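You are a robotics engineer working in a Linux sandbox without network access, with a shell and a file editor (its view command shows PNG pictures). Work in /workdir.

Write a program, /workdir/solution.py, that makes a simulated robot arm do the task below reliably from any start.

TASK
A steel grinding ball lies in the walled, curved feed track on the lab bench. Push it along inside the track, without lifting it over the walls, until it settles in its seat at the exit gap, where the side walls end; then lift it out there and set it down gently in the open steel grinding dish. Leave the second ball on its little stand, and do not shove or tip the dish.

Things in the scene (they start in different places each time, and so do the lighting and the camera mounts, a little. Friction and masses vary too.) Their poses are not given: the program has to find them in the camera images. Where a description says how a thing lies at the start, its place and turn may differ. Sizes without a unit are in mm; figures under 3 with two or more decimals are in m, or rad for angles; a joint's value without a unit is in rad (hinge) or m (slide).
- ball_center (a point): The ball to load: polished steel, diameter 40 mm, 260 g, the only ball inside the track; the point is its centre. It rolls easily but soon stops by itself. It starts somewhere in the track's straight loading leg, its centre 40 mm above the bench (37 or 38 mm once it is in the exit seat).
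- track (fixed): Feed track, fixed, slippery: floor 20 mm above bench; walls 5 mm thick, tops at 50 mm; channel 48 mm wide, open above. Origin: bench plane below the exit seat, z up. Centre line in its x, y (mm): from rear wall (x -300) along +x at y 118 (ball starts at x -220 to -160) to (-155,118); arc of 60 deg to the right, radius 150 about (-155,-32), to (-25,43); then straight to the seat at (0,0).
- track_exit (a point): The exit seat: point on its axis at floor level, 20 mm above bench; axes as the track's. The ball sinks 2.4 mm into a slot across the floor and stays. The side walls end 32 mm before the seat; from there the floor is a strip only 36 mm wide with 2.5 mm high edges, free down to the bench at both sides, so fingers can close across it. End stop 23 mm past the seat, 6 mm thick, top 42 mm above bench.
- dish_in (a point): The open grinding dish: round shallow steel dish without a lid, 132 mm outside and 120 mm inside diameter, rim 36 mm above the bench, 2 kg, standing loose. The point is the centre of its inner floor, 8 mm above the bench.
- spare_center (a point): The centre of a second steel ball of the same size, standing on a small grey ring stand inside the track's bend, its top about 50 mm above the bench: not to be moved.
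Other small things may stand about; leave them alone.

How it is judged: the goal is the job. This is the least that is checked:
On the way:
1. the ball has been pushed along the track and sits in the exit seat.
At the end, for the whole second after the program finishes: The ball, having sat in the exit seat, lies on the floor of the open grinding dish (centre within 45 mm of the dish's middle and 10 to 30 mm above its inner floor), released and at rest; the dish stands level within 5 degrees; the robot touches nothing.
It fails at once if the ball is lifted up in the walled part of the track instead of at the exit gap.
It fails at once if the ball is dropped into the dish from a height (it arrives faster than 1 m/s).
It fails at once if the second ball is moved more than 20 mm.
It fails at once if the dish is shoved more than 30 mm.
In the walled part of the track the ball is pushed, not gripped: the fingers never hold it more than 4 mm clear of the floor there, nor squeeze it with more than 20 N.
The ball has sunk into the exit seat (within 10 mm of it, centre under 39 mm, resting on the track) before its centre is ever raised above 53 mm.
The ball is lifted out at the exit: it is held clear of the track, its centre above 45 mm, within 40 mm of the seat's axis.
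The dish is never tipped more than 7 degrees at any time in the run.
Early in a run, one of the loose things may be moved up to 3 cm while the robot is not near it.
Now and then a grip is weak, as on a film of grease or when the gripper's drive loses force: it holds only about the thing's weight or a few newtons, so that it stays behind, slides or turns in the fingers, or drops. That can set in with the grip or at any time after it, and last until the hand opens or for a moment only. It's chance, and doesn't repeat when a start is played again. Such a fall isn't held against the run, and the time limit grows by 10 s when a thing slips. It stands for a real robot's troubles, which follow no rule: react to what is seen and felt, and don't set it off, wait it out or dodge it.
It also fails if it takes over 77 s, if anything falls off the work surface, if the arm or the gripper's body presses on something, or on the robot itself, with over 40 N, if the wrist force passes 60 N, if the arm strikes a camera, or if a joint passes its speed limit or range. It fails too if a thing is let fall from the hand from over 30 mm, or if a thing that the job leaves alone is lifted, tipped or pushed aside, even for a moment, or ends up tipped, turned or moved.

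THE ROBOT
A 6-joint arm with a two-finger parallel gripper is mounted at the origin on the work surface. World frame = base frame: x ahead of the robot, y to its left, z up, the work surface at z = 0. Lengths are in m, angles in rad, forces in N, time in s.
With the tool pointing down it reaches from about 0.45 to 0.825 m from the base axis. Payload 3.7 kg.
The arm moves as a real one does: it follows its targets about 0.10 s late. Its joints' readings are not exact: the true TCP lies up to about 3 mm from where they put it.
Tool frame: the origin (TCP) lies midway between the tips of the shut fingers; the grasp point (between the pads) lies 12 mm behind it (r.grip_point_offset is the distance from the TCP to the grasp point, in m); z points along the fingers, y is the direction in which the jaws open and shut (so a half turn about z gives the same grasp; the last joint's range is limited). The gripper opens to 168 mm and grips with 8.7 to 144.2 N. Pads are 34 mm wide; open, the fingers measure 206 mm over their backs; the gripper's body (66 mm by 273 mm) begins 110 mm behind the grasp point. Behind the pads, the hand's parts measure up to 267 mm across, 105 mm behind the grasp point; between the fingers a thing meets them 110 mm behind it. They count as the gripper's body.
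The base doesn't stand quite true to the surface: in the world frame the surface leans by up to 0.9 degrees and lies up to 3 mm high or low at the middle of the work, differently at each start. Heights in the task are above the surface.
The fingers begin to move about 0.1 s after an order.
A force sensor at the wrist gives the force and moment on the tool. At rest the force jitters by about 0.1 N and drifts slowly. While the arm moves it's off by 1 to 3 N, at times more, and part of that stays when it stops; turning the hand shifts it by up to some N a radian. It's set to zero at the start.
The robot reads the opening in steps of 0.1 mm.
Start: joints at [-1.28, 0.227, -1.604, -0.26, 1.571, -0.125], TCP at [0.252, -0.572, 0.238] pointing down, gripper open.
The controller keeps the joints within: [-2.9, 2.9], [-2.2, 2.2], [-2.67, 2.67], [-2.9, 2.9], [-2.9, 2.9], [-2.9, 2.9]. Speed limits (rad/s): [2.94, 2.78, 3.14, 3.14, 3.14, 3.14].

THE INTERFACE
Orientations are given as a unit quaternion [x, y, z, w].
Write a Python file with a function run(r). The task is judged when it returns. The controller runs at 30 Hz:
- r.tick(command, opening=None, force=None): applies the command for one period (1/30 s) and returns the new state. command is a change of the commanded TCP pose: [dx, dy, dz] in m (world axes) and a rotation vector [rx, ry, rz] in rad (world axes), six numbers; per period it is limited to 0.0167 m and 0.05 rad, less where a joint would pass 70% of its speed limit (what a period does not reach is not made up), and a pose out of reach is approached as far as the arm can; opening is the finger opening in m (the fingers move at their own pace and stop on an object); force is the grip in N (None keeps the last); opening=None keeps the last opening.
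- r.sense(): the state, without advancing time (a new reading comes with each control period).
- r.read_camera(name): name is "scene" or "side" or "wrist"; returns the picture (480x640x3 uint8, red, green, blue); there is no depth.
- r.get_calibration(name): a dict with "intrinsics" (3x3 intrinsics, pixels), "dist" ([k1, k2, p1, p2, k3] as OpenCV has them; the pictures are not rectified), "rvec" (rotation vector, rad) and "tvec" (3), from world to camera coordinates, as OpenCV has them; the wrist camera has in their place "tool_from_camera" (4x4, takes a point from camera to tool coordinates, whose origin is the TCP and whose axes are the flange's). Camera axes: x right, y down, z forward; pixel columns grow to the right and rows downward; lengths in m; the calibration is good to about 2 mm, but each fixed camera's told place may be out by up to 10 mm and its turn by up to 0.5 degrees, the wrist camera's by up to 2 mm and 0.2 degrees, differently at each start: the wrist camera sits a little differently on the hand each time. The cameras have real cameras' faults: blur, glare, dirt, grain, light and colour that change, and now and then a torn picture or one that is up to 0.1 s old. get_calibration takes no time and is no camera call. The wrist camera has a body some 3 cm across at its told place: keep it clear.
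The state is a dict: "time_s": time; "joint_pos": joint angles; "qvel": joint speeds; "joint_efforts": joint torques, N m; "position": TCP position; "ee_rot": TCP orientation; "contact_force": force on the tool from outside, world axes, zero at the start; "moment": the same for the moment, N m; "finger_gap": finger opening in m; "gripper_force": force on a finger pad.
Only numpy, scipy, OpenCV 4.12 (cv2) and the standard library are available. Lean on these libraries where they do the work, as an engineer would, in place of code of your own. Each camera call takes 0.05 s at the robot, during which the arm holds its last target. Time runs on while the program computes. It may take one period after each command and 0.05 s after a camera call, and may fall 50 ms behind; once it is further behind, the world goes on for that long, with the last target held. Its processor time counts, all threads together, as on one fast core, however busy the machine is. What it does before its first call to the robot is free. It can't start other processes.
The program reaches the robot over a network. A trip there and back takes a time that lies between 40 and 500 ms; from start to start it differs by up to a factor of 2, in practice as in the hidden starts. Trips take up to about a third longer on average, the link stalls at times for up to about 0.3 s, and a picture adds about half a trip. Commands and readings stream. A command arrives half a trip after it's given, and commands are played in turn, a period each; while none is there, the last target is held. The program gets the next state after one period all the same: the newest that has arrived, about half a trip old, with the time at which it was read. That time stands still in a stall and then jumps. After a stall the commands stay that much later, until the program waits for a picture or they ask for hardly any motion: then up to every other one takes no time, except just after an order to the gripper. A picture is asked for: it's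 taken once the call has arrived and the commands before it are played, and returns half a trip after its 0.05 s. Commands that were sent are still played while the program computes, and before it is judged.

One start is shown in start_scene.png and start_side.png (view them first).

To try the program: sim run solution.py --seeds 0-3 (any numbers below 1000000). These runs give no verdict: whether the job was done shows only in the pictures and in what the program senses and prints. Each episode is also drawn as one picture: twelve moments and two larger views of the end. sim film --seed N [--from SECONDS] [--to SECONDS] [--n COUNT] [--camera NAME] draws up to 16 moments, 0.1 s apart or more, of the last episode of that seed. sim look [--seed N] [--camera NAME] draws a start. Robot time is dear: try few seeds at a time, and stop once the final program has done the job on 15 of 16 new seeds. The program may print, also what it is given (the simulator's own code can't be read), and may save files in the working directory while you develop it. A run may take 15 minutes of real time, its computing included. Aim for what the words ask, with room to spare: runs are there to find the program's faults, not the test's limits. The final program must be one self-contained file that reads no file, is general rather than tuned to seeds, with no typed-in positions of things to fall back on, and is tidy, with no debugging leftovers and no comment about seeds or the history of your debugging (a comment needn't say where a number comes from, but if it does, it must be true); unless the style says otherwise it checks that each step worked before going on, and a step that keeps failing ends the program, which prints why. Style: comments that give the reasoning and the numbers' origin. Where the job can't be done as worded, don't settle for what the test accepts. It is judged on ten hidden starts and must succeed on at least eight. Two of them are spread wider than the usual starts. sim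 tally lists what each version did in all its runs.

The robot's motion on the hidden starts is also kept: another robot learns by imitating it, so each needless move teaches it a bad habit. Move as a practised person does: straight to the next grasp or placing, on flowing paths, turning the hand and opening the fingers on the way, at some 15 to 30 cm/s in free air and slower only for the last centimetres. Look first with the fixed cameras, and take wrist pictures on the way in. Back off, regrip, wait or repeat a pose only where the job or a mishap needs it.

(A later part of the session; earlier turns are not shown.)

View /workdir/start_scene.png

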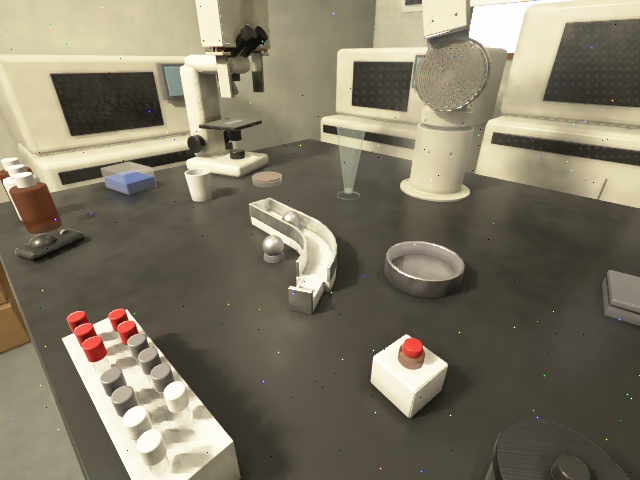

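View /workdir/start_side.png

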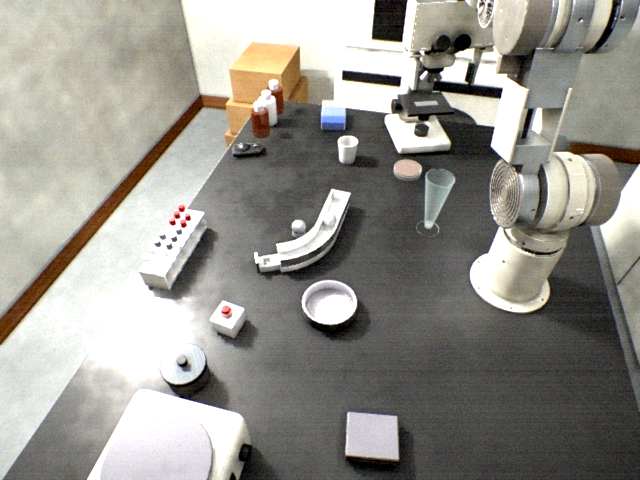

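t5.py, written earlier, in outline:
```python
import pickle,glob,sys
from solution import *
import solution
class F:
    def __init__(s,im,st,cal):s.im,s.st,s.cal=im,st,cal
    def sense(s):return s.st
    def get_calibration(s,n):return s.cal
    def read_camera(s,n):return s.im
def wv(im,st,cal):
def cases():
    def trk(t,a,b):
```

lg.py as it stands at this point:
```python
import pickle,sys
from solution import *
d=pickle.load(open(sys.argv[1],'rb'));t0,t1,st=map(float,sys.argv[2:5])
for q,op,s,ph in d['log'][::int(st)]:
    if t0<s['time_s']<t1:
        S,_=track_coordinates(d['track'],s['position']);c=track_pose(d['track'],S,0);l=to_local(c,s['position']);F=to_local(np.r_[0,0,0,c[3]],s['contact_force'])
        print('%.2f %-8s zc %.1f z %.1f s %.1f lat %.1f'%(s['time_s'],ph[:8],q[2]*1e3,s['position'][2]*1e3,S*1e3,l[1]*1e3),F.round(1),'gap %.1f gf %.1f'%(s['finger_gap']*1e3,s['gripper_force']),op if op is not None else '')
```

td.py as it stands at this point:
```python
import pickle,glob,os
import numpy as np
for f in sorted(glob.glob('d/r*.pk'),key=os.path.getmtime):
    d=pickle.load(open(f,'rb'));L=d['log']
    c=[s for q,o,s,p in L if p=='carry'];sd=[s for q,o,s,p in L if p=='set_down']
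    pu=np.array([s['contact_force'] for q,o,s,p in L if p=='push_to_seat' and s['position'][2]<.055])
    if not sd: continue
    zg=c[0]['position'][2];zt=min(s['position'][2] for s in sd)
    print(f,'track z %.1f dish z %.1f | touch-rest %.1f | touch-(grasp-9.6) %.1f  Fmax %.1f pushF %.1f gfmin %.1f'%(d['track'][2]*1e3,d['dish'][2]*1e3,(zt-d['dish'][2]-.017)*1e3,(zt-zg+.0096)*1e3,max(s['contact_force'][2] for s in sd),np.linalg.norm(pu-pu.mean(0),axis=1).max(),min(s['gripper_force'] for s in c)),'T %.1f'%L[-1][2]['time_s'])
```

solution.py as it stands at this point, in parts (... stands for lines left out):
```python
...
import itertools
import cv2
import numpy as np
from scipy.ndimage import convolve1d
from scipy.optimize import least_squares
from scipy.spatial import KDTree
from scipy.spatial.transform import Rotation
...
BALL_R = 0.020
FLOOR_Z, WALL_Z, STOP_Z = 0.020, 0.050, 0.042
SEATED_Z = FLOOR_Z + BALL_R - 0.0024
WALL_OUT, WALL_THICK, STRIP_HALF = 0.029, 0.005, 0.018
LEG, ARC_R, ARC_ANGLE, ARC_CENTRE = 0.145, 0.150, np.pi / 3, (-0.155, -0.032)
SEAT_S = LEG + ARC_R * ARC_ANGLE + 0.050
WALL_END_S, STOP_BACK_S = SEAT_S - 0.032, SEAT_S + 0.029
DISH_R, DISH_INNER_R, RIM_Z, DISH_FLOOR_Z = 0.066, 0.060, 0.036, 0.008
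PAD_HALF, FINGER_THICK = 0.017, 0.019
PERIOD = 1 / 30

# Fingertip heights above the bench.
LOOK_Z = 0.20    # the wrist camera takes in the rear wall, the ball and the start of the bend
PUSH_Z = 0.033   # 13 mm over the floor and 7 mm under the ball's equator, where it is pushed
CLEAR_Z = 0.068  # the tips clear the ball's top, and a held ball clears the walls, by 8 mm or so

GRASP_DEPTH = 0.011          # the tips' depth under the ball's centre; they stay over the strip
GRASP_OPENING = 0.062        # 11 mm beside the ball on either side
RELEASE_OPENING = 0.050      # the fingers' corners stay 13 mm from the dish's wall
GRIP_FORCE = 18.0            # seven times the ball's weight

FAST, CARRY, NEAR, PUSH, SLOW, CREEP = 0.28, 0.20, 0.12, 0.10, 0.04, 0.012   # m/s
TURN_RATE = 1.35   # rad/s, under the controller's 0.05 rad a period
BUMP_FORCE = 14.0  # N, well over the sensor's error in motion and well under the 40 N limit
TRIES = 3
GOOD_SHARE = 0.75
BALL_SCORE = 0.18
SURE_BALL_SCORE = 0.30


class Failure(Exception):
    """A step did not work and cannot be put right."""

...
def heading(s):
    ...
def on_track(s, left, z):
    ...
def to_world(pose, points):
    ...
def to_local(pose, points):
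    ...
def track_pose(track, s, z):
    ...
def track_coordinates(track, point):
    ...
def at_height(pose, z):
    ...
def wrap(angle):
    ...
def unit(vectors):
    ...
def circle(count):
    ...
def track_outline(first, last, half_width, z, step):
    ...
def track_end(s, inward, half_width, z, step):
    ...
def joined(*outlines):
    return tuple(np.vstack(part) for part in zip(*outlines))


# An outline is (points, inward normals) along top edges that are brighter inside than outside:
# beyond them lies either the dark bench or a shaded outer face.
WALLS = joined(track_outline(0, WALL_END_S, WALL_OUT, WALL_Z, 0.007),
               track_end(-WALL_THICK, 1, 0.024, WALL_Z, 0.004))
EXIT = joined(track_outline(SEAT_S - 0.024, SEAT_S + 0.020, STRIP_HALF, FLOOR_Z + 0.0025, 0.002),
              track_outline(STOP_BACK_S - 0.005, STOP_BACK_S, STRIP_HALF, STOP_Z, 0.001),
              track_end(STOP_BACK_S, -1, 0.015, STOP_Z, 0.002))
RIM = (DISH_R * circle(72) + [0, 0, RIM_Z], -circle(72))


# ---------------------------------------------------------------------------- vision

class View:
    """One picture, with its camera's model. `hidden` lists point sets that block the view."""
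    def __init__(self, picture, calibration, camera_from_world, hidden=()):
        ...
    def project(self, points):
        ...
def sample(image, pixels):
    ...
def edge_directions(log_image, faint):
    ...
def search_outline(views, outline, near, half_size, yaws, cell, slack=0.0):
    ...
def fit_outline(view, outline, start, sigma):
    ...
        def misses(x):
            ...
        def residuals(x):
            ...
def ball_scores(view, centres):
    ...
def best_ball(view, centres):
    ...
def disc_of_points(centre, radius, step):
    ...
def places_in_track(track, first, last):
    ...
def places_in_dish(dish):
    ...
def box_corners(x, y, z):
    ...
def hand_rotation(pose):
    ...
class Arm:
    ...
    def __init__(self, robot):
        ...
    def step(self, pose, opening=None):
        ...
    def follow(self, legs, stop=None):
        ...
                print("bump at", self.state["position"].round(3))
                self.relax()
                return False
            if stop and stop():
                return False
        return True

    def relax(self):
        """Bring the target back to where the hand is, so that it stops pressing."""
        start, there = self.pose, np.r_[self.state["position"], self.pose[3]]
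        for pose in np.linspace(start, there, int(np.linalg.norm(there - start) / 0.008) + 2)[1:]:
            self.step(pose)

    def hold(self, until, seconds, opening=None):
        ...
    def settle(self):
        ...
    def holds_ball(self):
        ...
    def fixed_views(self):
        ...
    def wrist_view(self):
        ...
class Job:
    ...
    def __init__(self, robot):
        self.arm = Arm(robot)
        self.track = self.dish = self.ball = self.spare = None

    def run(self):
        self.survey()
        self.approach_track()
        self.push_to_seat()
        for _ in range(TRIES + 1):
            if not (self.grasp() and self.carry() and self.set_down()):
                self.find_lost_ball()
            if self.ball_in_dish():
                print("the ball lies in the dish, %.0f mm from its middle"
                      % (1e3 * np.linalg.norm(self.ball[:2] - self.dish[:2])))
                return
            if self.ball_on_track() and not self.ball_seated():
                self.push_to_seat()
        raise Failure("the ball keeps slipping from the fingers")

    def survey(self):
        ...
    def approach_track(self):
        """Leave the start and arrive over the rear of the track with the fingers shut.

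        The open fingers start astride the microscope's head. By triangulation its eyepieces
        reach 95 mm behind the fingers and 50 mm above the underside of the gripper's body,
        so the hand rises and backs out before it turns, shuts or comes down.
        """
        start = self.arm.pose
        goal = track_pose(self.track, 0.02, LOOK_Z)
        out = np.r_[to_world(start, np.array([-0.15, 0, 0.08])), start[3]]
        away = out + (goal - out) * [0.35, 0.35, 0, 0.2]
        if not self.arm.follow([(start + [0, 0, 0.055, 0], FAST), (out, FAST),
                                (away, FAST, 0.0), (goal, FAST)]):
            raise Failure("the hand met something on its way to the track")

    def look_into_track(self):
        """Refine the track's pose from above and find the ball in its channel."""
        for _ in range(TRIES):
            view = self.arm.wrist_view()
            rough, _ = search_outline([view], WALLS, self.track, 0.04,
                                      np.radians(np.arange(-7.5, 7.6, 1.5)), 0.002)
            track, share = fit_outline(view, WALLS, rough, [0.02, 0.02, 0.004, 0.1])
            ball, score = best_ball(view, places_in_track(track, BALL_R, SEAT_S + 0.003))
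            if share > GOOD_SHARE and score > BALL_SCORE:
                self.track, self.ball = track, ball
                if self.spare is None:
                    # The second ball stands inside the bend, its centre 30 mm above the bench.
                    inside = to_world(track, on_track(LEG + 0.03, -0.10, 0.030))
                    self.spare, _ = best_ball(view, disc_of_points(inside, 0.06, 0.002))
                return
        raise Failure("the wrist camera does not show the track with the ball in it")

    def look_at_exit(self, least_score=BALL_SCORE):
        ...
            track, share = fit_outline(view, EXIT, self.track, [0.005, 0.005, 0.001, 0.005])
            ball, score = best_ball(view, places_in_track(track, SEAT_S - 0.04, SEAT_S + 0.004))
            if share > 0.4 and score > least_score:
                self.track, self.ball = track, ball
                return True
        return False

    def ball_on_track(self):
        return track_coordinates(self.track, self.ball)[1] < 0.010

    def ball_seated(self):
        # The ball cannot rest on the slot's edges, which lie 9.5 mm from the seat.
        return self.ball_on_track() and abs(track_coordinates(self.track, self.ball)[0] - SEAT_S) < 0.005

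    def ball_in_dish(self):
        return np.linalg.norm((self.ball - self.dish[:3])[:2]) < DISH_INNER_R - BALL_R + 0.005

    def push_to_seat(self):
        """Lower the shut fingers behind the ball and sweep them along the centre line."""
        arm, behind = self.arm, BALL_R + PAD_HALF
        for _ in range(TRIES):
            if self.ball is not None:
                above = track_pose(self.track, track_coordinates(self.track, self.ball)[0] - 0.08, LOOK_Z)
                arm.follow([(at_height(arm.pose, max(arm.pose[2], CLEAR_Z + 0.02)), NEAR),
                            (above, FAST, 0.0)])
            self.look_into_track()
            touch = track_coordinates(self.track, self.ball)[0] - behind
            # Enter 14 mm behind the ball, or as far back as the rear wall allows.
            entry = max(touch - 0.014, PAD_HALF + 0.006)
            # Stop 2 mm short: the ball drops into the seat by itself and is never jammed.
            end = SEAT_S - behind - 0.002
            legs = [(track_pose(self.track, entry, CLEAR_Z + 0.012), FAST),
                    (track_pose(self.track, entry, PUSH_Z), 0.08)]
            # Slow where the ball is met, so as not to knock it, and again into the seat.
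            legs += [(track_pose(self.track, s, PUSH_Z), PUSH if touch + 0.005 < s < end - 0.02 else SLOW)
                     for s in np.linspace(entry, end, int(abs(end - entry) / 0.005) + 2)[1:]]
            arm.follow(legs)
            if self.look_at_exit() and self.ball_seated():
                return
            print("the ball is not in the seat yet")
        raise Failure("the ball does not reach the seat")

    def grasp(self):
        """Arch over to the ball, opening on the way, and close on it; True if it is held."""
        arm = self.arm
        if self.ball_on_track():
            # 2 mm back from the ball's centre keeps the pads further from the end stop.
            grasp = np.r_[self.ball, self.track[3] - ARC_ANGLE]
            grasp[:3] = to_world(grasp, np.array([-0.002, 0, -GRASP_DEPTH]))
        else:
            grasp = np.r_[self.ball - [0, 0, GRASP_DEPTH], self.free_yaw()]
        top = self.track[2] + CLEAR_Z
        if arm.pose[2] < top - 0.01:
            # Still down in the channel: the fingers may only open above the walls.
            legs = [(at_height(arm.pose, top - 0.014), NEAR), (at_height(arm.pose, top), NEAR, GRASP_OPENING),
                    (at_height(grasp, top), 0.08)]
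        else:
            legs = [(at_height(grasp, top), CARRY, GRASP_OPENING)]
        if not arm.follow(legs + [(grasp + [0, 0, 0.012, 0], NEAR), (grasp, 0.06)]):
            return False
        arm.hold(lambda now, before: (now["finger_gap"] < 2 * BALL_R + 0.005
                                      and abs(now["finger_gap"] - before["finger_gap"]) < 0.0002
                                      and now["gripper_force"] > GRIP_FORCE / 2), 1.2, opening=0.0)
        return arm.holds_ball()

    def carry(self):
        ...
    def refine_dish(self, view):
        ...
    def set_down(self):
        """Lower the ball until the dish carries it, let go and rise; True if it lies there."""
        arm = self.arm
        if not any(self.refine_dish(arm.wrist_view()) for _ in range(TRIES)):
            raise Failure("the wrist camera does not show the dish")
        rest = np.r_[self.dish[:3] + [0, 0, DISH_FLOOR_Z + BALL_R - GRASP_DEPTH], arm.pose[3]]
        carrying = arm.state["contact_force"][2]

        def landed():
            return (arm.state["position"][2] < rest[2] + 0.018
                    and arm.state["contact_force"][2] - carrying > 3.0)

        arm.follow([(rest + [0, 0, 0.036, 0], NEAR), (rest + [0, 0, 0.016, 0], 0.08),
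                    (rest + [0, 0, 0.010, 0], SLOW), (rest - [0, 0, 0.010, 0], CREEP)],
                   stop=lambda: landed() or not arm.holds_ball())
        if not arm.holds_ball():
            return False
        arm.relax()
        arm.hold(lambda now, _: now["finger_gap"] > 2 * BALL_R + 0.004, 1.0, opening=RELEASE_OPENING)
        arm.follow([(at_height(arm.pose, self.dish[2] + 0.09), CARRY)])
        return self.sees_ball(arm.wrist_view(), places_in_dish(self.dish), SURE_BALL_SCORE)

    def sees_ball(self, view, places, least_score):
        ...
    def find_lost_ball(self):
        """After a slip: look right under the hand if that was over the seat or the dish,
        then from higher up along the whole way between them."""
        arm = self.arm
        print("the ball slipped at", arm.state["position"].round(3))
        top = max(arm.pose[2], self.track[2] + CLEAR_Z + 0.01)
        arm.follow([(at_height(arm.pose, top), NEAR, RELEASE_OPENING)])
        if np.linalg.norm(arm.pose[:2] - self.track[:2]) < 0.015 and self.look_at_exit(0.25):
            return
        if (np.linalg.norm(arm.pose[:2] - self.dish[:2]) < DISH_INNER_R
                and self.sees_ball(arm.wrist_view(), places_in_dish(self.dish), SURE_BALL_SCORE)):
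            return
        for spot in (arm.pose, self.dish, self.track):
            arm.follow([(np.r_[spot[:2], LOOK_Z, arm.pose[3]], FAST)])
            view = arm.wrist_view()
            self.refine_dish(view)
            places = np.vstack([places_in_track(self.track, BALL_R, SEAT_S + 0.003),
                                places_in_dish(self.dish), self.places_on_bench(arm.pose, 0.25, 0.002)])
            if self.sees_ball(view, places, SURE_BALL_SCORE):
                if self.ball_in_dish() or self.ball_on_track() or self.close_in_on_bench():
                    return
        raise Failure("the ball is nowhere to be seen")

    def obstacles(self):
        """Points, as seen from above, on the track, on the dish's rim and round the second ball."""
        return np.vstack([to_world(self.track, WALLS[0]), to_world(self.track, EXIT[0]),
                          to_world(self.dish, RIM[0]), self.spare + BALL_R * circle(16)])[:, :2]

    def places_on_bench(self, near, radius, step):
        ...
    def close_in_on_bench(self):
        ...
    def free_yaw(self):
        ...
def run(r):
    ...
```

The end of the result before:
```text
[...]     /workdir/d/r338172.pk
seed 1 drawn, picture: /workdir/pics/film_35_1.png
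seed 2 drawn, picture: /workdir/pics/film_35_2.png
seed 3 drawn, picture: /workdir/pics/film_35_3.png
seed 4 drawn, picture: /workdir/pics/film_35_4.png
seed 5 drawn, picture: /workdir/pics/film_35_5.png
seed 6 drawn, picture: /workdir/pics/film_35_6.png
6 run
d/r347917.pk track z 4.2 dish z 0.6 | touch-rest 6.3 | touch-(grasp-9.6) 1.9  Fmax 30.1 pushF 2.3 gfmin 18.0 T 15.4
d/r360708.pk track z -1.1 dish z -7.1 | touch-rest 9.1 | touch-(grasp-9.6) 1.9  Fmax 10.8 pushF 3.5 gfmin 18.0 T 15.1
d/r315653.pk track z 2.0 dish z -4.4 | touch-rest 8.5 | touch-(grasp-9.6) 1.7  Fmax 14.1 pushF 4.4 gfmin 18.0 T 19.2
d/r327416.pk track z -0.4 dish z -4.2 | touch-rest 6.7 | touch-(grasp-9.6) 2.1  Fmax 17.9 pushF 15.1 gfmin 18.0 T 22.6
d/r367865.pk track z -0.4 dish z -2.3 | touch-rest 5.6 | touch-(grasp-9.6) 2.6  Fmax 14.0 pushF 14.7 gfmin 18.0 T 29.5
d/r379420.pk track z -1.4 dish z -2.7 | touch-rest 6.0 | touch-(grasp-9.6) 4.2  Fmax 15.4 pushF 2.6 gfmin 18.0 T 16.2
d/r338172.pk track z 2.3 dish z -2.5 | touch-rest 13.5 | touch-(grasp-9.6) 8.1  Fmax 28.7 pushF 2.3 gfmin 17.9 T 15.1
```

```bash
cd /workdir; cat > t7.py <<'E'
from t5 import *
out=[]
for f,js in (('327416',(0,4,5)),('367865',(0,8,9)),('315653',(1,3,4)),('338172',(1,2,3))):
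    d=pickle.load(open(f'd/r{f}.pk','rb'));S=[s for s in d['shots'] if s[0]=='wrist']
    out.append(np.hstack([S[j][1][:380,100:560,::-1] for j in js]))
cv2.imwrite('m.png',np.vstack(out))
E
python3 t7.py; python3 lg.py d/r338172.pk 10.2 14.4 3
```

View /workdir/m.png

```text
10.30 grasp    zc 28.9 z 29.6 s 350.5 lat -0.3 [-1.3  1.   1.7] gap 39.1 gf 18.0 
10.40 carry    zc 28.9 z 29.6 s 350.5 lat -0.3 [-1.   1.8  1.6] gap 39.1 gf 18.0 
10.50 carry    zc 30.7 z 29.6 s 350.5 lat -0.3 [-0.8  1.7  1.9] gap 39.1 gf 18.0 
10.60 carry    zc 37.7 z 29.9 s 350.0 lat -0.2 [-0.   0.5 -1.9] gap 39.1 gf 18.0 
10.70 carry    zc 48.9 z 32.0 s 348.5 lat 0.3 [-0.8 -0.7 -4.5] gap 39.1 gf 18.0 
10.80 carry    zc 60.3 z 40.6 s 348.0 lat 0.5 [-1.3 -0.2 -5.8] gap 39.1 gf 18.0 
10.90 carry    zc 67.8 z 55.1 s 349.5 lat -0.3 [-0.8 -1.4 -1.2] gap 39.1 gf 18.0 
11.00 carry    zc 70.1 z 67.5 s 350.5 lat 1.5 [-0.6 -2.5 -0.2] gap 39.1 gf 18.0 
11.10 carry    zc 70.3 z 73.1 s 350.0 lat 12.4 [-0.6 -2.5  0.4] gap 39.1 gf 18.0 
11.20 carry    zc 70.3 z 71.5 s 346.5 lat 32.6 [ 0.3 -1.1 -3. ] gap 39.1 gf 18.0 
11.30 carry    zc 70.3 z 70.0 s 344.0 lat 54.3 [-1.7 -0.1 -3.3] gap 39.1 gf 18.0 
11.40 carry    zc 70.3 z 70.0 s 342.5 lat 74.7 [-0.9  0.9 -2.6] gap 39.1 gf 18.0 
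11.50 carry    zc 70.3 z 70.5 s 340.5 lat 94.1 [-0.5 -0.1 -2. ] gap 39.1 gf 18.0 
11.60 carry    zc 70.3 z 70.8 s 338.5 lat 113.6 [-1.  -0.7 -1.4] gap 39.1 gf 17.9 
11.70 carry    zc 70.3 z 70.7 s 336.5 lat 133.5 [ 0.6 -0.7 -2.7] gap 38.7 gf 18.0 
11.80 carry    zc 70.3 z 70.7 s 334.5 lat 153.4 [-0.5 -0.4 -2. ] gap 38.7 gf 18.0 
11.90 carry    zc 70.3 z 70.7 s 332.5 lat 173.3 [-1.5 -0.4 -1.9] gap 38.7 gf 18.0 
12.00 carry    zc 70.3 z 70.7 s 330.5 lat 193.2 [-1.8 -0.7 -2.3] gap 38.7 gf 18.0 
12.10 carry    zc 70.3 z 70.7 s 328.5 lat 213.1 [-1.3 -0.3 -2. ] gap 38.7 gf 18.0 
12.20 carry    zc 70.3 z 70.7 s 326.5 lat 233.0 [-0.6  0.1 -1.9] gap 38.7 gf 18.0 
12.30 carry    zc 70.3 z 70.7 s 324.5 lat 252.9 [-0.3 -0.7 -1.9] gap 38.7 gf 18.0 
12.40 carry    zc 70.3 z 70.7 s 322.5 lat 272.8 [-0.6  0.3 -1.5] gap 38.7 gf 18.0 
12.50 carry    zc 70.3 z 70.9 s 320.0 lat 292.7 [-0.4 -0.  -2.9] gap 38.7 gf 18.0 
12.60 carry    zc 70.3 z 71.2 s 318.5 lat 312.0 [-0.9 -0.7 -2.7] gap 38.7 gf 18.0 
12.70 carry    zc 70.3 z 71.0 s 317.0 lat 326.9 [-2.2  3.  -2.7] gap 38.7 gf 18.0 
12.80 set_down zc 70.3 z 70.7 s 316.0 lat 332.7 [-1.4  2.  -2.9] gap 38.7 gf 18.0 
13.03 set_down zc 70.2 z 70.7 s 317.0 lat 331.5 [-0.8 -0.1 -3.3] gap 38.7 gf 18.0 
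13.13 set_down zc 68.4 z 70.8 s 317.0 lat 331.3 [-0.6  0.1 -3. ] gap 38.7 gf 18.0 
13.23 set_down zc 61.6 z 70.4 s 317.0 lat 331.3 [-1.  -0.2 -2.8] gap 38.7 gf 18.0 
13.33 set_down zc 51.6 z 68.1 s 319.0 lat 331.4 [-0.5 -0.7 -1.3] gap 38.7 gf 18.0 
13.43 set_down zc 42.6 z 59.4 s 319.5 lat 330.8 [-1.3  0.5 -2. ] gap 38.7 gf 18.0 
13.53 set_down zc 34.9 z 46.8 s 318.5 lat 329.8 [-1.2  0.7 -4.5] gap 38.7 gf 18.0 
13.63 set_down zc 29.0 z 37.1 s 317.5 lat 329.4 [-0.2  0.4 -4. ] gap 38.7 gf 18.0 
13.73 set_down zc 25.3 z 31.0 s 318.0 lat 329.4 [-0.4 -0.2 -3.5] gap 38.7 gf 18.0 
13.83 set_down zc 28.6 z 28.4 s 320.0 lat 329.5 [-3.8 -1.3 24.7] gap 38.7 gf 18.0 
13.93 set_down zc 28.4 z 28.1 s 321.0 lat 329.5 [-2.7  0.4 21.8] gap 38.8 gf 18.0 
14.03 set_down zc 28.4 z 28.7 s 320.0 lat 329.2 [-1.3  0.2 -0. ] gap 39.1 gf 8.9 
14.13 set_down zc 28.4 z 28.6 s 320.0 lat 329.0 [-0.9  0.   0.1] gap 47.5 gf 0.0 
14.23 set_down zc 29.7 z 28.6 s 319.5 lat 328.9 [-0.8  0.1 -0. ] gap 49.7 gf 0.0 
14.33 set_down zc 38.1 z 28.6 s 319.5 lat 328.9 [-0.6  0.3 -0.4] gap 50.0 gf 0.0
```

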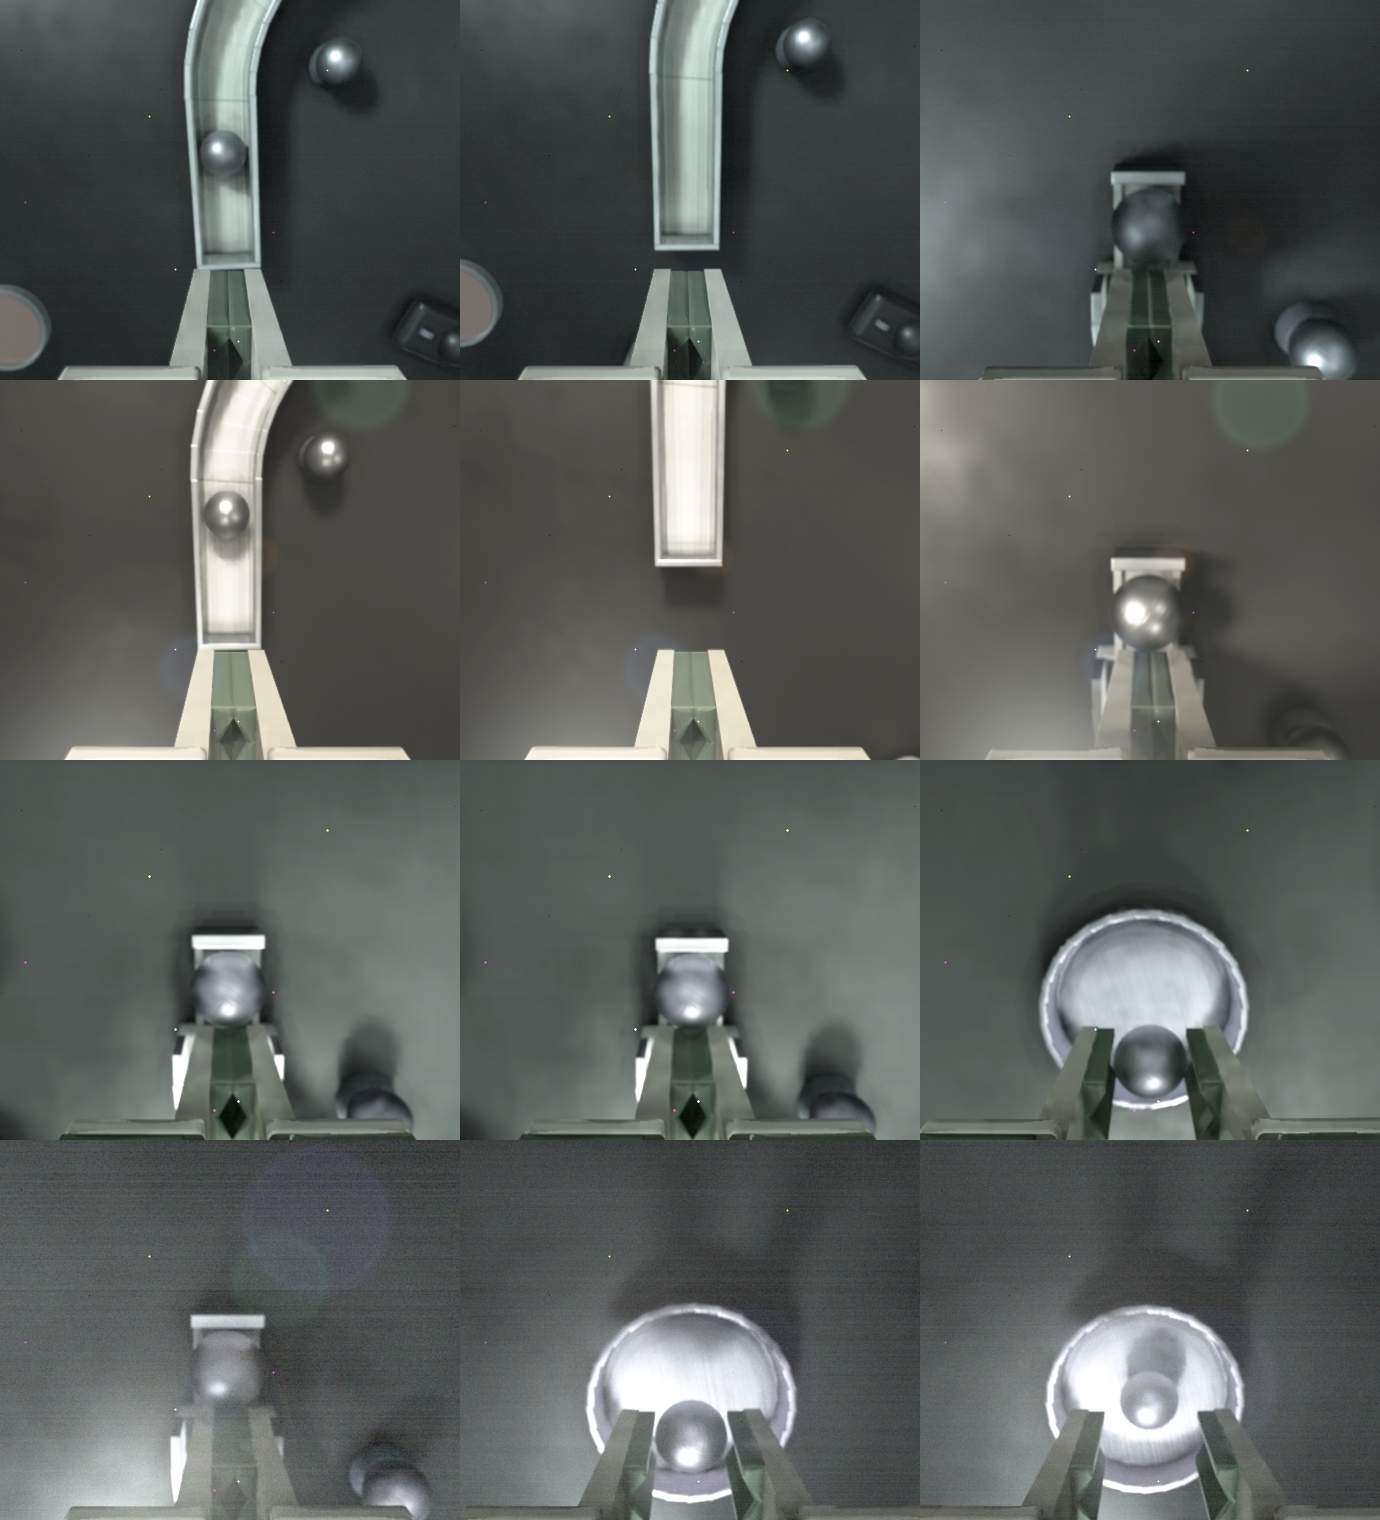

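```bash
cd /workdir; cat > t8.py <<'E'
from t5 import *
import os
for rr in (.066,.065,.0645,.064):
  o=[]
  for f in sorted(glob.glob('d/r*.pk'),key=os.path.getmtime):
    d=pickle.load(open(f,'rb'));S=[s for s in d['shots'] if s[3]=='set_down'];v=wv(S[0][1],S[0][2],d['cal']['wrist'])
    zt=min(s['position'][2] for q,_,s,p in d['log'] if p=='set_down')
    p=d['dish'].copy();p[2]=d['track'][2]
    q,sh=fit_outline(v,(rr*circle(72)+[0,0,RIM_Z],-circle(72)),p,[.02,.02,.003,1e-4]);o.append('%.1f/%.1f'%((zt-q[2]-.017)*1e3,(q[2]-p[2])*1e3))
  print(rr,*o)
E
python3 t8.py
```

```text
0.066 5.5/-2.8 8.6/-5.6 7.8/-5.7 6.3/-3.4 5.4/-1.7 6.1/-1.5 12.9/-4.1
0.065 2.5/0.2 5.6/-2.5 4.6/-2.5 3.4/-0.5 2.4/1.3 2.9/1.7 9.8/-1.0
0.0645 0.8/1.9 4.0/-1.0 3.1/-1.0 1.7/1.2 0.9/2.8 1.3/3.3 8.4/0.4
0.064 -0.8/3.5 2.7/0.4 1.5/0.6 0.4/2.5 -0.7/4.4 -0.3/4.9 7.0/1.8
```

```bash
cd /workdir; python3 - <<'E'
s=open('solution.py').read()
def rep(a,b):
    global s
    assert s.count(a)==1,a
    s=s.replace(a,b)
rep('''EXIT = joined(track_outline(SEAT_S - 0.024, SEAT_S + 0.020, STRIP_HALF, FLOOR_Z + 0.0025, 0.002),
''','''# A seated ball hides most of the strip, so the exit is known by the end stop and the strip's end.
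EXIT = joined(track_outline(SEAT_S + 0.014, SEAT_S + 0.021, STRIP_HALF, FLOOR_Z + 0.0025, 0.002),
''')
rep("RIM = (DISH_R * circle(72)","""# The rim looks 1.5 mm smaller than DISH_R: with this radius the dish's fitted height agrees
# with the height at which the ball was felt to touch down in trials.
RIM = (0.0645 * circle(72)""")
rep("""GRASP_OPENING = 0.062        # 11 mm beside the ball on either side
""","""GRASP_OPENING = 0.062        # 11 mm beside the ball on either side; the track shows between
""")
rep("goal = track_pose(self.track, 0.02, LOOK_Z)","goal = track_pose(self.track, 0.06, LOOK_Z)")
rep("(away, FAST, 0.0)","(away, FAST, GRASP_OPENING)")
rep("arrive over the rear of the track with the fingers shut.","arrive over the track's loading leg.")
rep('''    def relax(self):''','''    def relax(self, opening=None):''')
rep('''/ 0.008) + 2)[1:]:
            self.step(pose)''','''/ 0.008) + 2)[1:]:
            self.step(pose, opening)''')
a=s.index("    def look_into_track");b=s.index("    def ball_on_track")
s=s[:a]+'''    def look_into_track(self, first, last):
        """Refine the track's pose from above and find the ball between s = first and last."""
        for _ in range(TRIES):
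            view = self.arm.wrist_view()
            rough, _ = search_outline([view], WALLS, self.track, 0.04,
                                      np.radians(np.arange(-7.5, 7.6, 1.5)), 0.002)
            # Long parallel walls fix the place along the track poorly, so the fit is started
            # from three places along it and the one that explains most edges is kept.
            starts = [np.r_[to_world(rough, np.array([shift, 0, 0])), rough[3]]
                      for shift in (0, -0.012, 0.012)]
            track, share = max((fit_outline(view, WALLS, start, [0.02, 0.02, 0.004, 0.1])
                                for start in starts), key=lambda fit: fit[1])
            if share > GOOD_SHARE and self.sees_ball(view, places_in_track(track, first, last), BALL_SCORE):
                self.track = track
                return view
        raise Failure("the wrist camera does not show the track with the ball in it")

    def look_at_exit(self, first, least_score):
        """Refine the seat's place; True if the ball is seen between s = first and the end stop."""
        for _ in range(TRIES):
            view = self.arm.wrist_view()
            track, share = fit_outline(view, EXIT, self.track, [0.005, 0.005, 0.001, 0.005])
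            if share > 0.6:
                self.track = track
                if self.sees_ball(view, places_in_track(track, first, SEAT_S + 0.003), least_score):
                    return True
        return False

    def place_along(self, point):
        return track_coordinates(self.track, point)[0]

'''+s[b:]
rep("abs(track_coordinates(self.track, self.ball)[0] - SEAT_S) < 0.005","abs(self.place_along(self.ball) - SEAT_S) < 0.007")
a=s.index("    def push_to_seat");b=s.index("    def grasp")
s=s[:a]+'''    def find_ball_from(self, first):
        """Rise out of the channel and look for the ball from s = first onwards."""
        arm = self.arm
        arm.follow([(at_height(arm.pose, max(arm.pose[2], self.track[2] + CLEAR_Z + 0.01)), NEAR),
                    (track_pose(self.track, max(first - 0.03, 0.06), LOOK_Z), FAST, GRASP_OPENING)])
        self.look_into_track(min(first, SEAT_S - 0.01), SEAT_S + 0.003)

    def push_to_seat(self):
        """Lower the shut fingers behind the ball and sweep them along the centre line."""
        arm, behind = self.arm, BALL_R + PAD_HALF
        for _ in range(TRIES):
            touch = self.place_along(self.ball) - behind
            # Enter 14 mm behind the ball, or as far back as the rear wall allows.
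            entry = max(touch - 0.014, PAD_HALF + 0.006)
            # Stop 2 mm short: the ball drops into the seat by itself and is never jammed.
            end = SEAT_S - behind - 0.002
            legs = [(track_pose(self.track, entry, CLEAR_Z + 0.012), FAST, 0.0),
                    (track_pose(self.track, entry, PUSH_Z), 0.08)]
            # Slow where the ball is met, so as not to knock it, and again into the seat.
            legs += [(track_pose(self.track, s, PUSH_Z), PUSH if touch + 0.005 < s < end - 0.02 else SLOW)
                     for s in np.linspace(entry, end, int(abs(end - entry) / 0.005) + 2)[1:]]
            # The fingers stand right behind the ball, which rules out shadows further back.
            if arm.follow(legs) and self.look_at_exit(end + behind - 0.006, BALL_SCORE) and self.ball_seated():
                return
            print("the ball was not seen to reach the seat")
            self.find_ball_from(self.place_along(arm.pose[:3]) + PAD_HALF)
            if self.ball_seated():
                return
        raise Failure("the ball does not reach the seat")

'''+s[b:]
rep("""            # 2 mm back from the ball's centre keeps the pads further from the end stop.
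            grasp = np.r_[self.ball, self.track[3] - ARC_ANGLE]
            grasp[:3] = to_world(grasp, np.array([-0.002, 0, -GRASP_DEPTH]))
""","""            # The seat fixes the ball's place. 1 mm back keeps the pads 7 mm from the end stop.
            grasp = track_pose(self.track, SEAT_S - 0.001, SEATED_Z - GRASP_DEPTH)
""")
rep("""        return arm.holds_ball()

    def carry""","""        self.grasp_gap = arm.state["finger_gap"]
        return arm.holds_ball()

    def carry""")
rep("self.ball = self.spare = None","self.ball = self.spare = self.grasp_gap = None")
a=s.index("        carrying = arm.state");b=s.index("        arm.follow([(at_height(arm.pose, self.dish[2] + 0.09)")
s=s[:a]+'''        # Creep over the last 6 mm, the error of that height. A ball that has slid towards the
        # tips narrows the gap a little, and may hang lower by as much as the grasp's depth.
        slid = self.grasp_gap - arm.state["finger_gap"] > 0.00015
        creep = rest + [0, 0, 0.006 + slid * 0.008, 0]
        carrying = arm.state["contact_force"][2]

        def landed():
            # Higher up, braking alone changes the reading by as much.
            return (arm.state["position"][2] < creep[2] + 0.006
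                    and arm.state["contact_force"][2] - carrying > 3.0)

        arm.follow([(rest + [0, 0, 0.036, 0], NEAR), (creep + [0, 0, 0.007, 0], 0.08),
                    (creep, SLOW), (rest - [0, 0, 0.010, 0], CREEP)],
                   stop=lambda: landed() or not arm.holds_ball())
        if not arm.holds_ball():
            return False
        if not landed() or arm.state["position"][2] > rest[2] + 0.02:
            raise Failure("the ball did not come down on the dish's floor")
        arm.relax(RELEASE_OPENING)
        arm.hold(lambda now, _: now["finger_gap"] > 2 * BALL_R + 0.002, 1.0)
'''+s[b:]
rep("self.look_at_exit(0.25)","self.look_at_exit(SEAT_S - 0.005, 0.25)")
rep("places_in_track(self.track, BALL_R, SEAT_S + 0.003),","places_in_track(self.track, 0.04, SEAT_S + 0.003),")
rep("""        self.approach_track()
        self.push_to_seat()""","""        self.approach_track()
        # The ball starts at s = 80 to 140 mm and may have been moved by 30 mm.
        view = self.look_into_track(0.04, 0.19)
        # The second ball stands inside the bend, its centre 30 mm above the bench.
        inside_bend = to_world(self.track, on_track(LEG + 0.03, -0.10, 0.030))
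        self.spare, _ = best_ball(view, disc_of_points(inside_bend, 0.06, 0.003))
        self.push_to_seat()""")
rep("""not self.ball_seated():
                self.push_to_seat()""","""not self.ball_seated():
                self.find_ball_from(self.place_along(self.ball) - 0.01)
                self.push_to_seat()""")
rep("""        return np.vstack([to_world(self.track, WALLS[0]), to_world(self.track, EXIT[0]),
""","""        strip, _ = track_outline(WALL_END_S, STOP_BACK_S, STRIP_HALF, 0, 0.005)
        return np.vstack([to_world(self.track, np.vstack([WALLS[0], EXIT[0], strip])),
""")
rep("GOOD_SHARE = 0.75\nBALL_SCORE = 0.18","GOOD_SHARE = 0.85\nBALL_SCORE = 0.15")
open('solution.py','w').write(s)
E
mkdir -p d/old; mv d/r*.pk d/old; cat solution.py tail.py > dev.py; sim run dev.py --seeds 1-2 | grep -v -E "search_out|drawn";  sim run dev.py --seeds 6-11 | grep -v -E "search_out|drawn"; python3 td.py
```

```text
seed 1: ran (20.55 s, 0.4 s of it while the program computed)
  peaks (forces smoothed over 0.04 s; joint_speed as a share of its limit): {'wrist_N': 10.88, 'joint_speed': 0.34}
  printed:
    0.0 approach_track
        fit_outline [656.3, 40.5, -0.1, 1725.0] 1.00
        fit_outline [656.3, 40.4, -0.4, 1724.9] 1.00
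        fit_outline [656.5, 46.7, 0.3, 1720.5] 0.70
        best_ball [572.6, -175.9, 39.9] 0.41
        best_ball [655.8, -93.5, 29.9] 0.53
    4.1 push_to_seat
        fit_outline [655.5, 43.3, -0.2, 1724.9] 0.94
        best_ball [655.0, 42.6, 37.4] 0.33
    9.0 grasp
    11.0 carry
    11.5 find_lost_ball
    the ball slipped at [0.655 0.042 0.044]
    bump at [0.653 0.044 0.064]
        fit_outline [655.9, 43.6, -0.1, 1725.0] 0.92
        best_ball [658.4, 44.0, 37.5] 0.36
    12.4 grasp
    13.7 carry
    16.2 set_down
        fit_outline [471.3, 353.9, 0.9, 0.0] 0.93
        best_ball [470.3, 353.9, 28.9] 0.72
    the ball lies in the dish, 1 mm from its middle
    /workdir/d/r327416.pk
seed 2: ran (17.35 s, 0.39 s of it while the program computed)
  peaks (forces smoothed over 0.04 s; joint_speed as a share of its limit): {'wrist_N': 11.58, 'joint_speed': 0.38}
  printed:
    0.0 approach_track
        fit_outline [640.0, 124.1, -0.6, 1205.1] 1.00
        fit_outline [640.0, 124.1, -0.7, 1205.3] 1.00
        fit_outline [640.0, 124.1, -0.8, 1205.2] 1.00
        best_ball [463.7, -6.4, 39.4] 0.58
        best_ball [557.3, 9.7, 29.4] 0.49
    3.8 push_to_seat
        fit_outline [635.4, 126.3, -0.4, 1204.9] 0.92
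        best_ball [635.8, 125.1, 37.2] 0.36
    8.6 grasp
    10.5 carry
    12.9 set_down
        fit_outline [499.7, 432.5, 2.9, -0.0] 0.98
        best_ball [500.7, 430.5, 30.9] 0.51
    the ball lies in the dish, 2 mm from its middle
    /workdir/d/r367865.pk
2 run
seed 6: ran (16.89 s, 0.45 s of it while the program computed)
  peaks (forces smoothed over 0.04 s; joint_speed as a share of its limit): {'wrist_N': 12.41, 'joint_speed': 0.33}
  printed:
    0.0 approach_track
        fit_outline [654.3, 14.6, 2.6, 1382.0] 1.00
        fit_outline [654.3, 14.6, 2.5, 1382.1] 1.00
        fit_outline [658.8, 32.3, 2.0, 1377.6] 0.67
        best_ball [508.2, -121.4, 42.6] 0.46
        best_ball [610.4, -103.7, 32.6] 0.37
    3.9 push_to_seat
        fit_outline [653.7, 15.6, 2.5, 1381.7] 0.94
        best_ball [654.0, 15.4, 40.1] 0.29
    8.4 grasp
    10.4 carry
    12.8 set_down
        fit_outline [516.4, 317.0, 2.1, 0.0] 0.77
        best_ball [516.4, 315.0, 30.1] 0.75
    the ball lies in the dish, 2 mm from its middle
    /workdir/d/r338172.pk
seed 7: ran (17.92 s, 0.42 s of it while the program computed)
  peaks (forces smoothed over 0.04 s; joint_speed as a share of its limit): {'wrist_N': 16.87, 'joint_speed': 0.33}
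  printed:
    0.0 approach_track
        fit_outline [694.3, -16.1, -0.1, 1289.0] 1.00
        fit_outline [689.9, -29.6, 0.3, 1291.1] 0.49
        fit_outline [694.2, -16.1, -0.2, 1289.4] 1.00
        best_ball [520.5, -174.0, 39.9] 0.32
        best_ball [631.6, -123.7, 29.9] 0.36
    3.8 push_to_seat
        fit_outline [692.6, -14.8, 0.0, 1289.0] 0.83
        best_ball [691.2, -20.6, 37.6] 0.34
    8.7 grasp
    10.7 carry
    13.1 set_down
        fit_outline [488.9, 243.0, 2.3, -0.0] 1.00
        best_ball [488.9, 242.0, 30.3] 0.55
    the ball lies in the dish, 1 mm from its middle
    /workdir/d/r362254.pk
seed 8: ran (18.2 s, 0.53 s of it while the program computed)
  peaks (forces smoothed over 0.04 s; joint_speed as a share of its limit): {'wrist_N': 10.95, 'joint_speed': 0.33}
  printed:
    0.0 approach_track
        fit_outline [641.7, 101.1, 1.8, 1622.9] 1.00
        fit_outline [641.8, 101.1, 1.9, 1622.4] 1.00
        fit_outline [641.5, 115.1, 2.8, 1620.3] 0.63
        best_ball [532.6, -72.8, 41.8] 0.49
        best_ball [617.2, -41.7, 31.8] 0.39
    4.2 push_to_seat
        fit_outline [639.4, 103.3, 1.6, 1623.9] 0.94
        best_ball [634.9, 97.8, 41.6] 0.29
    the ball was not seen to reach the seat
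        fit_outline [641.5, 103.3, 2.6, 1615.8] 1.00
        fit_outline [642.0, 103.3, 2.4, 1610.7] 1.00
        fit_outline [646.0, 122.7, 1.8, 1648.4] 0.33
        best_ball [640.0, 102.1, 40.2] 0.35
    10.4 grasp
    12.4 carry
    14.1 set_down
        fit_outline [499.4, 251.5, -1.5, -0.0] 0.91
        best_ball [497.4, 249.5, 26.5] 0.65
    the ball lies in the dish, 3 mm from its middle
    /workdir/d/r342951.pk
seed 9: ran (16.57 s, 0.48 s of it while the program computed)
  peaks (forces smoothed over 0.04 s; joint_speed as a share of its limit): {'wrist_N': 14.97, 'joint_speed': 0.32}
  printed:
    0.0 approach_track
        fit_outline [607.6, 94.2, 1.0, 1621.3] 1.00
        fit_outline [607.6, 94.2, 1.2, 1621.0] 1.00
        fit_outline [607.5, 94.2, 0.9, 1621.5] 1.00
        best_ball [498.7, -88.6, 41.0] 0.47
        best_ball [582.9, -51.6, 31.0] 0.52
    4.1 push_to_seat
        fit_outline [606.5, 94.4, 1.0, 1621.3] 0.94
        best_ball [606.1, 87.9, 38.6] 0.27
    8.7 grasp
    10.7 carry
    12.4 set_down
        fit_outline [530.4, 254.0, -1.1, -0.0] 0.95
        best_ball [531.4, 253.0, 26.9] 0.64
    the ball lies in the dish, 1 mm from its middle
    /workdir/d/r358811.pk
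seed 10: ran (17.12 s, 0.42 s of it while the program computed)
  peaks (forces smoothed over 0.04 s; joint_speed as a share of its limit): {'wrist_N': 6.79, 'joint_speed': 0.38}
  printed:
    0.0 approach_track
        fit_outline [624.7, 85.5, 0.9, 1245.2] 1.00
        fit_outline [624.8, 85.4, 0.9, 1244.8] 1.00
        fit_outline [624.8, 85.5, 0.9, 1244.8] 1.00
        best_ball [453.4, -56.1, 40.9] 0.26
        best_ball [541.2, -28.5, 30.9] 0.51
    3.8 push_to_seat
        fit_outline [624.7, 87.5, 0.9, 1244.8] 0.94
        best_ball [624.7, 88.3, 38.5] 0.30
    8.6 grasp
    10.6 carry
    13.1 set_down
        fit_outline [511.0, 407.3, 0.1, 0.0] 0.85
        best_ball [512.0, 408.3, 28.1] 0.80
    the ball lies in the dish, 1 mm from its middle
    /workdir/d/r366794.pk
seed 11: ran (17.87 s, 0.42 s of it while the program computed)
  peaks (forces smoothed over 0.04 s; joint_speed as a share of its limit): {'wrist_N': 17.24, 'joint_speed': 0.37}
  printed:
    0.0 approach_track
        fit_outline [632.1, 94.7, -1.2, 1166.7] 1.00
        fit_outline [632.2, 94.7, -1.3, 1166.8] 1.00
        fit_outline [632.0, 94.8, -1.3, 1167.1] 1.00
        best_ball [440.3, -53.8, 38.8] 0.48
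        best_ball [550.5, -2.0, 28.8] 0.47
    3.8 push_to_seat
        fit_outline [628.8, 96.8, -1.3, 1166.9] 0.94
        best_ball [629.0, 96.6, 36.3] 0.36
    8.9 grasp
    10.8 carry
    13.4 set_down
        fit_outline [382.7, 390.0, -4.4, -0.0] 1.00
        best_ball [383.7, 389.0, 23.6] 0.74
    the ball lies in the dish, 1 mm from its middle
    /workdir/d/r346045.pk
6 run
d/r367865.pk track z -0.4 dish z 2.9 | touch-rest 0.6 | touch-(grasp-9.6) 2.8  Fmax 13.4 pushF 2.1 gfmin 18.0 T 15.8
d/r327416.pk track z -0.1 dish z 0.9 | touch-rest 8.0 | touch-(grasp-9.6) 8.3  Fmax 12.6 pushF 2.9 gfmin 12.0 T 19.0
d/r338172.pk track z 2.5 dish z 2.1 | touch-rest 11.6 | touch-(grasp-9.6) 10.4  Fmax 14.4 pushF 2.2 gfmin 17.7 T 15.4
d/r362254.pk track z 0.0 dish z 2.3 | touch-rest 0.5 | touch-(grasp-9.6) 2.1  Fmax 18.6 pushF 3.2 gfmin 18.0 T 16.4
d/r358811.pk track z 1.0 dish z -1.1 | touch-rest 2.6 | touch-(grasp-9.6) -0.2  Fmax 16.5 pushF 1.9 gfmin 18.0 T 15.1
d/r342951.pk track z 2.6 dish z -1.5 | touch-rest 6.2 | touch-(grasp-9.6) 0.7  Fmax 12.3 pushF 2.2 gfmin 18.0 T 16.7
d/r366794.pk track z 0.9 dish z 0.1 | touch-rest 5.3 | touch-(grasp-9.6) 4.2  Fmax 7.4 pushF 4.0 gfmin 18.0 T 15.6
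d/r346045.pk track z -1.3 dish z -4.4 | touch-rest 0.7 | touch-(grasp-9.6) -2.7  Fmax 18.5 pushF 2.5 gfmin 18.0 T 16.3
```

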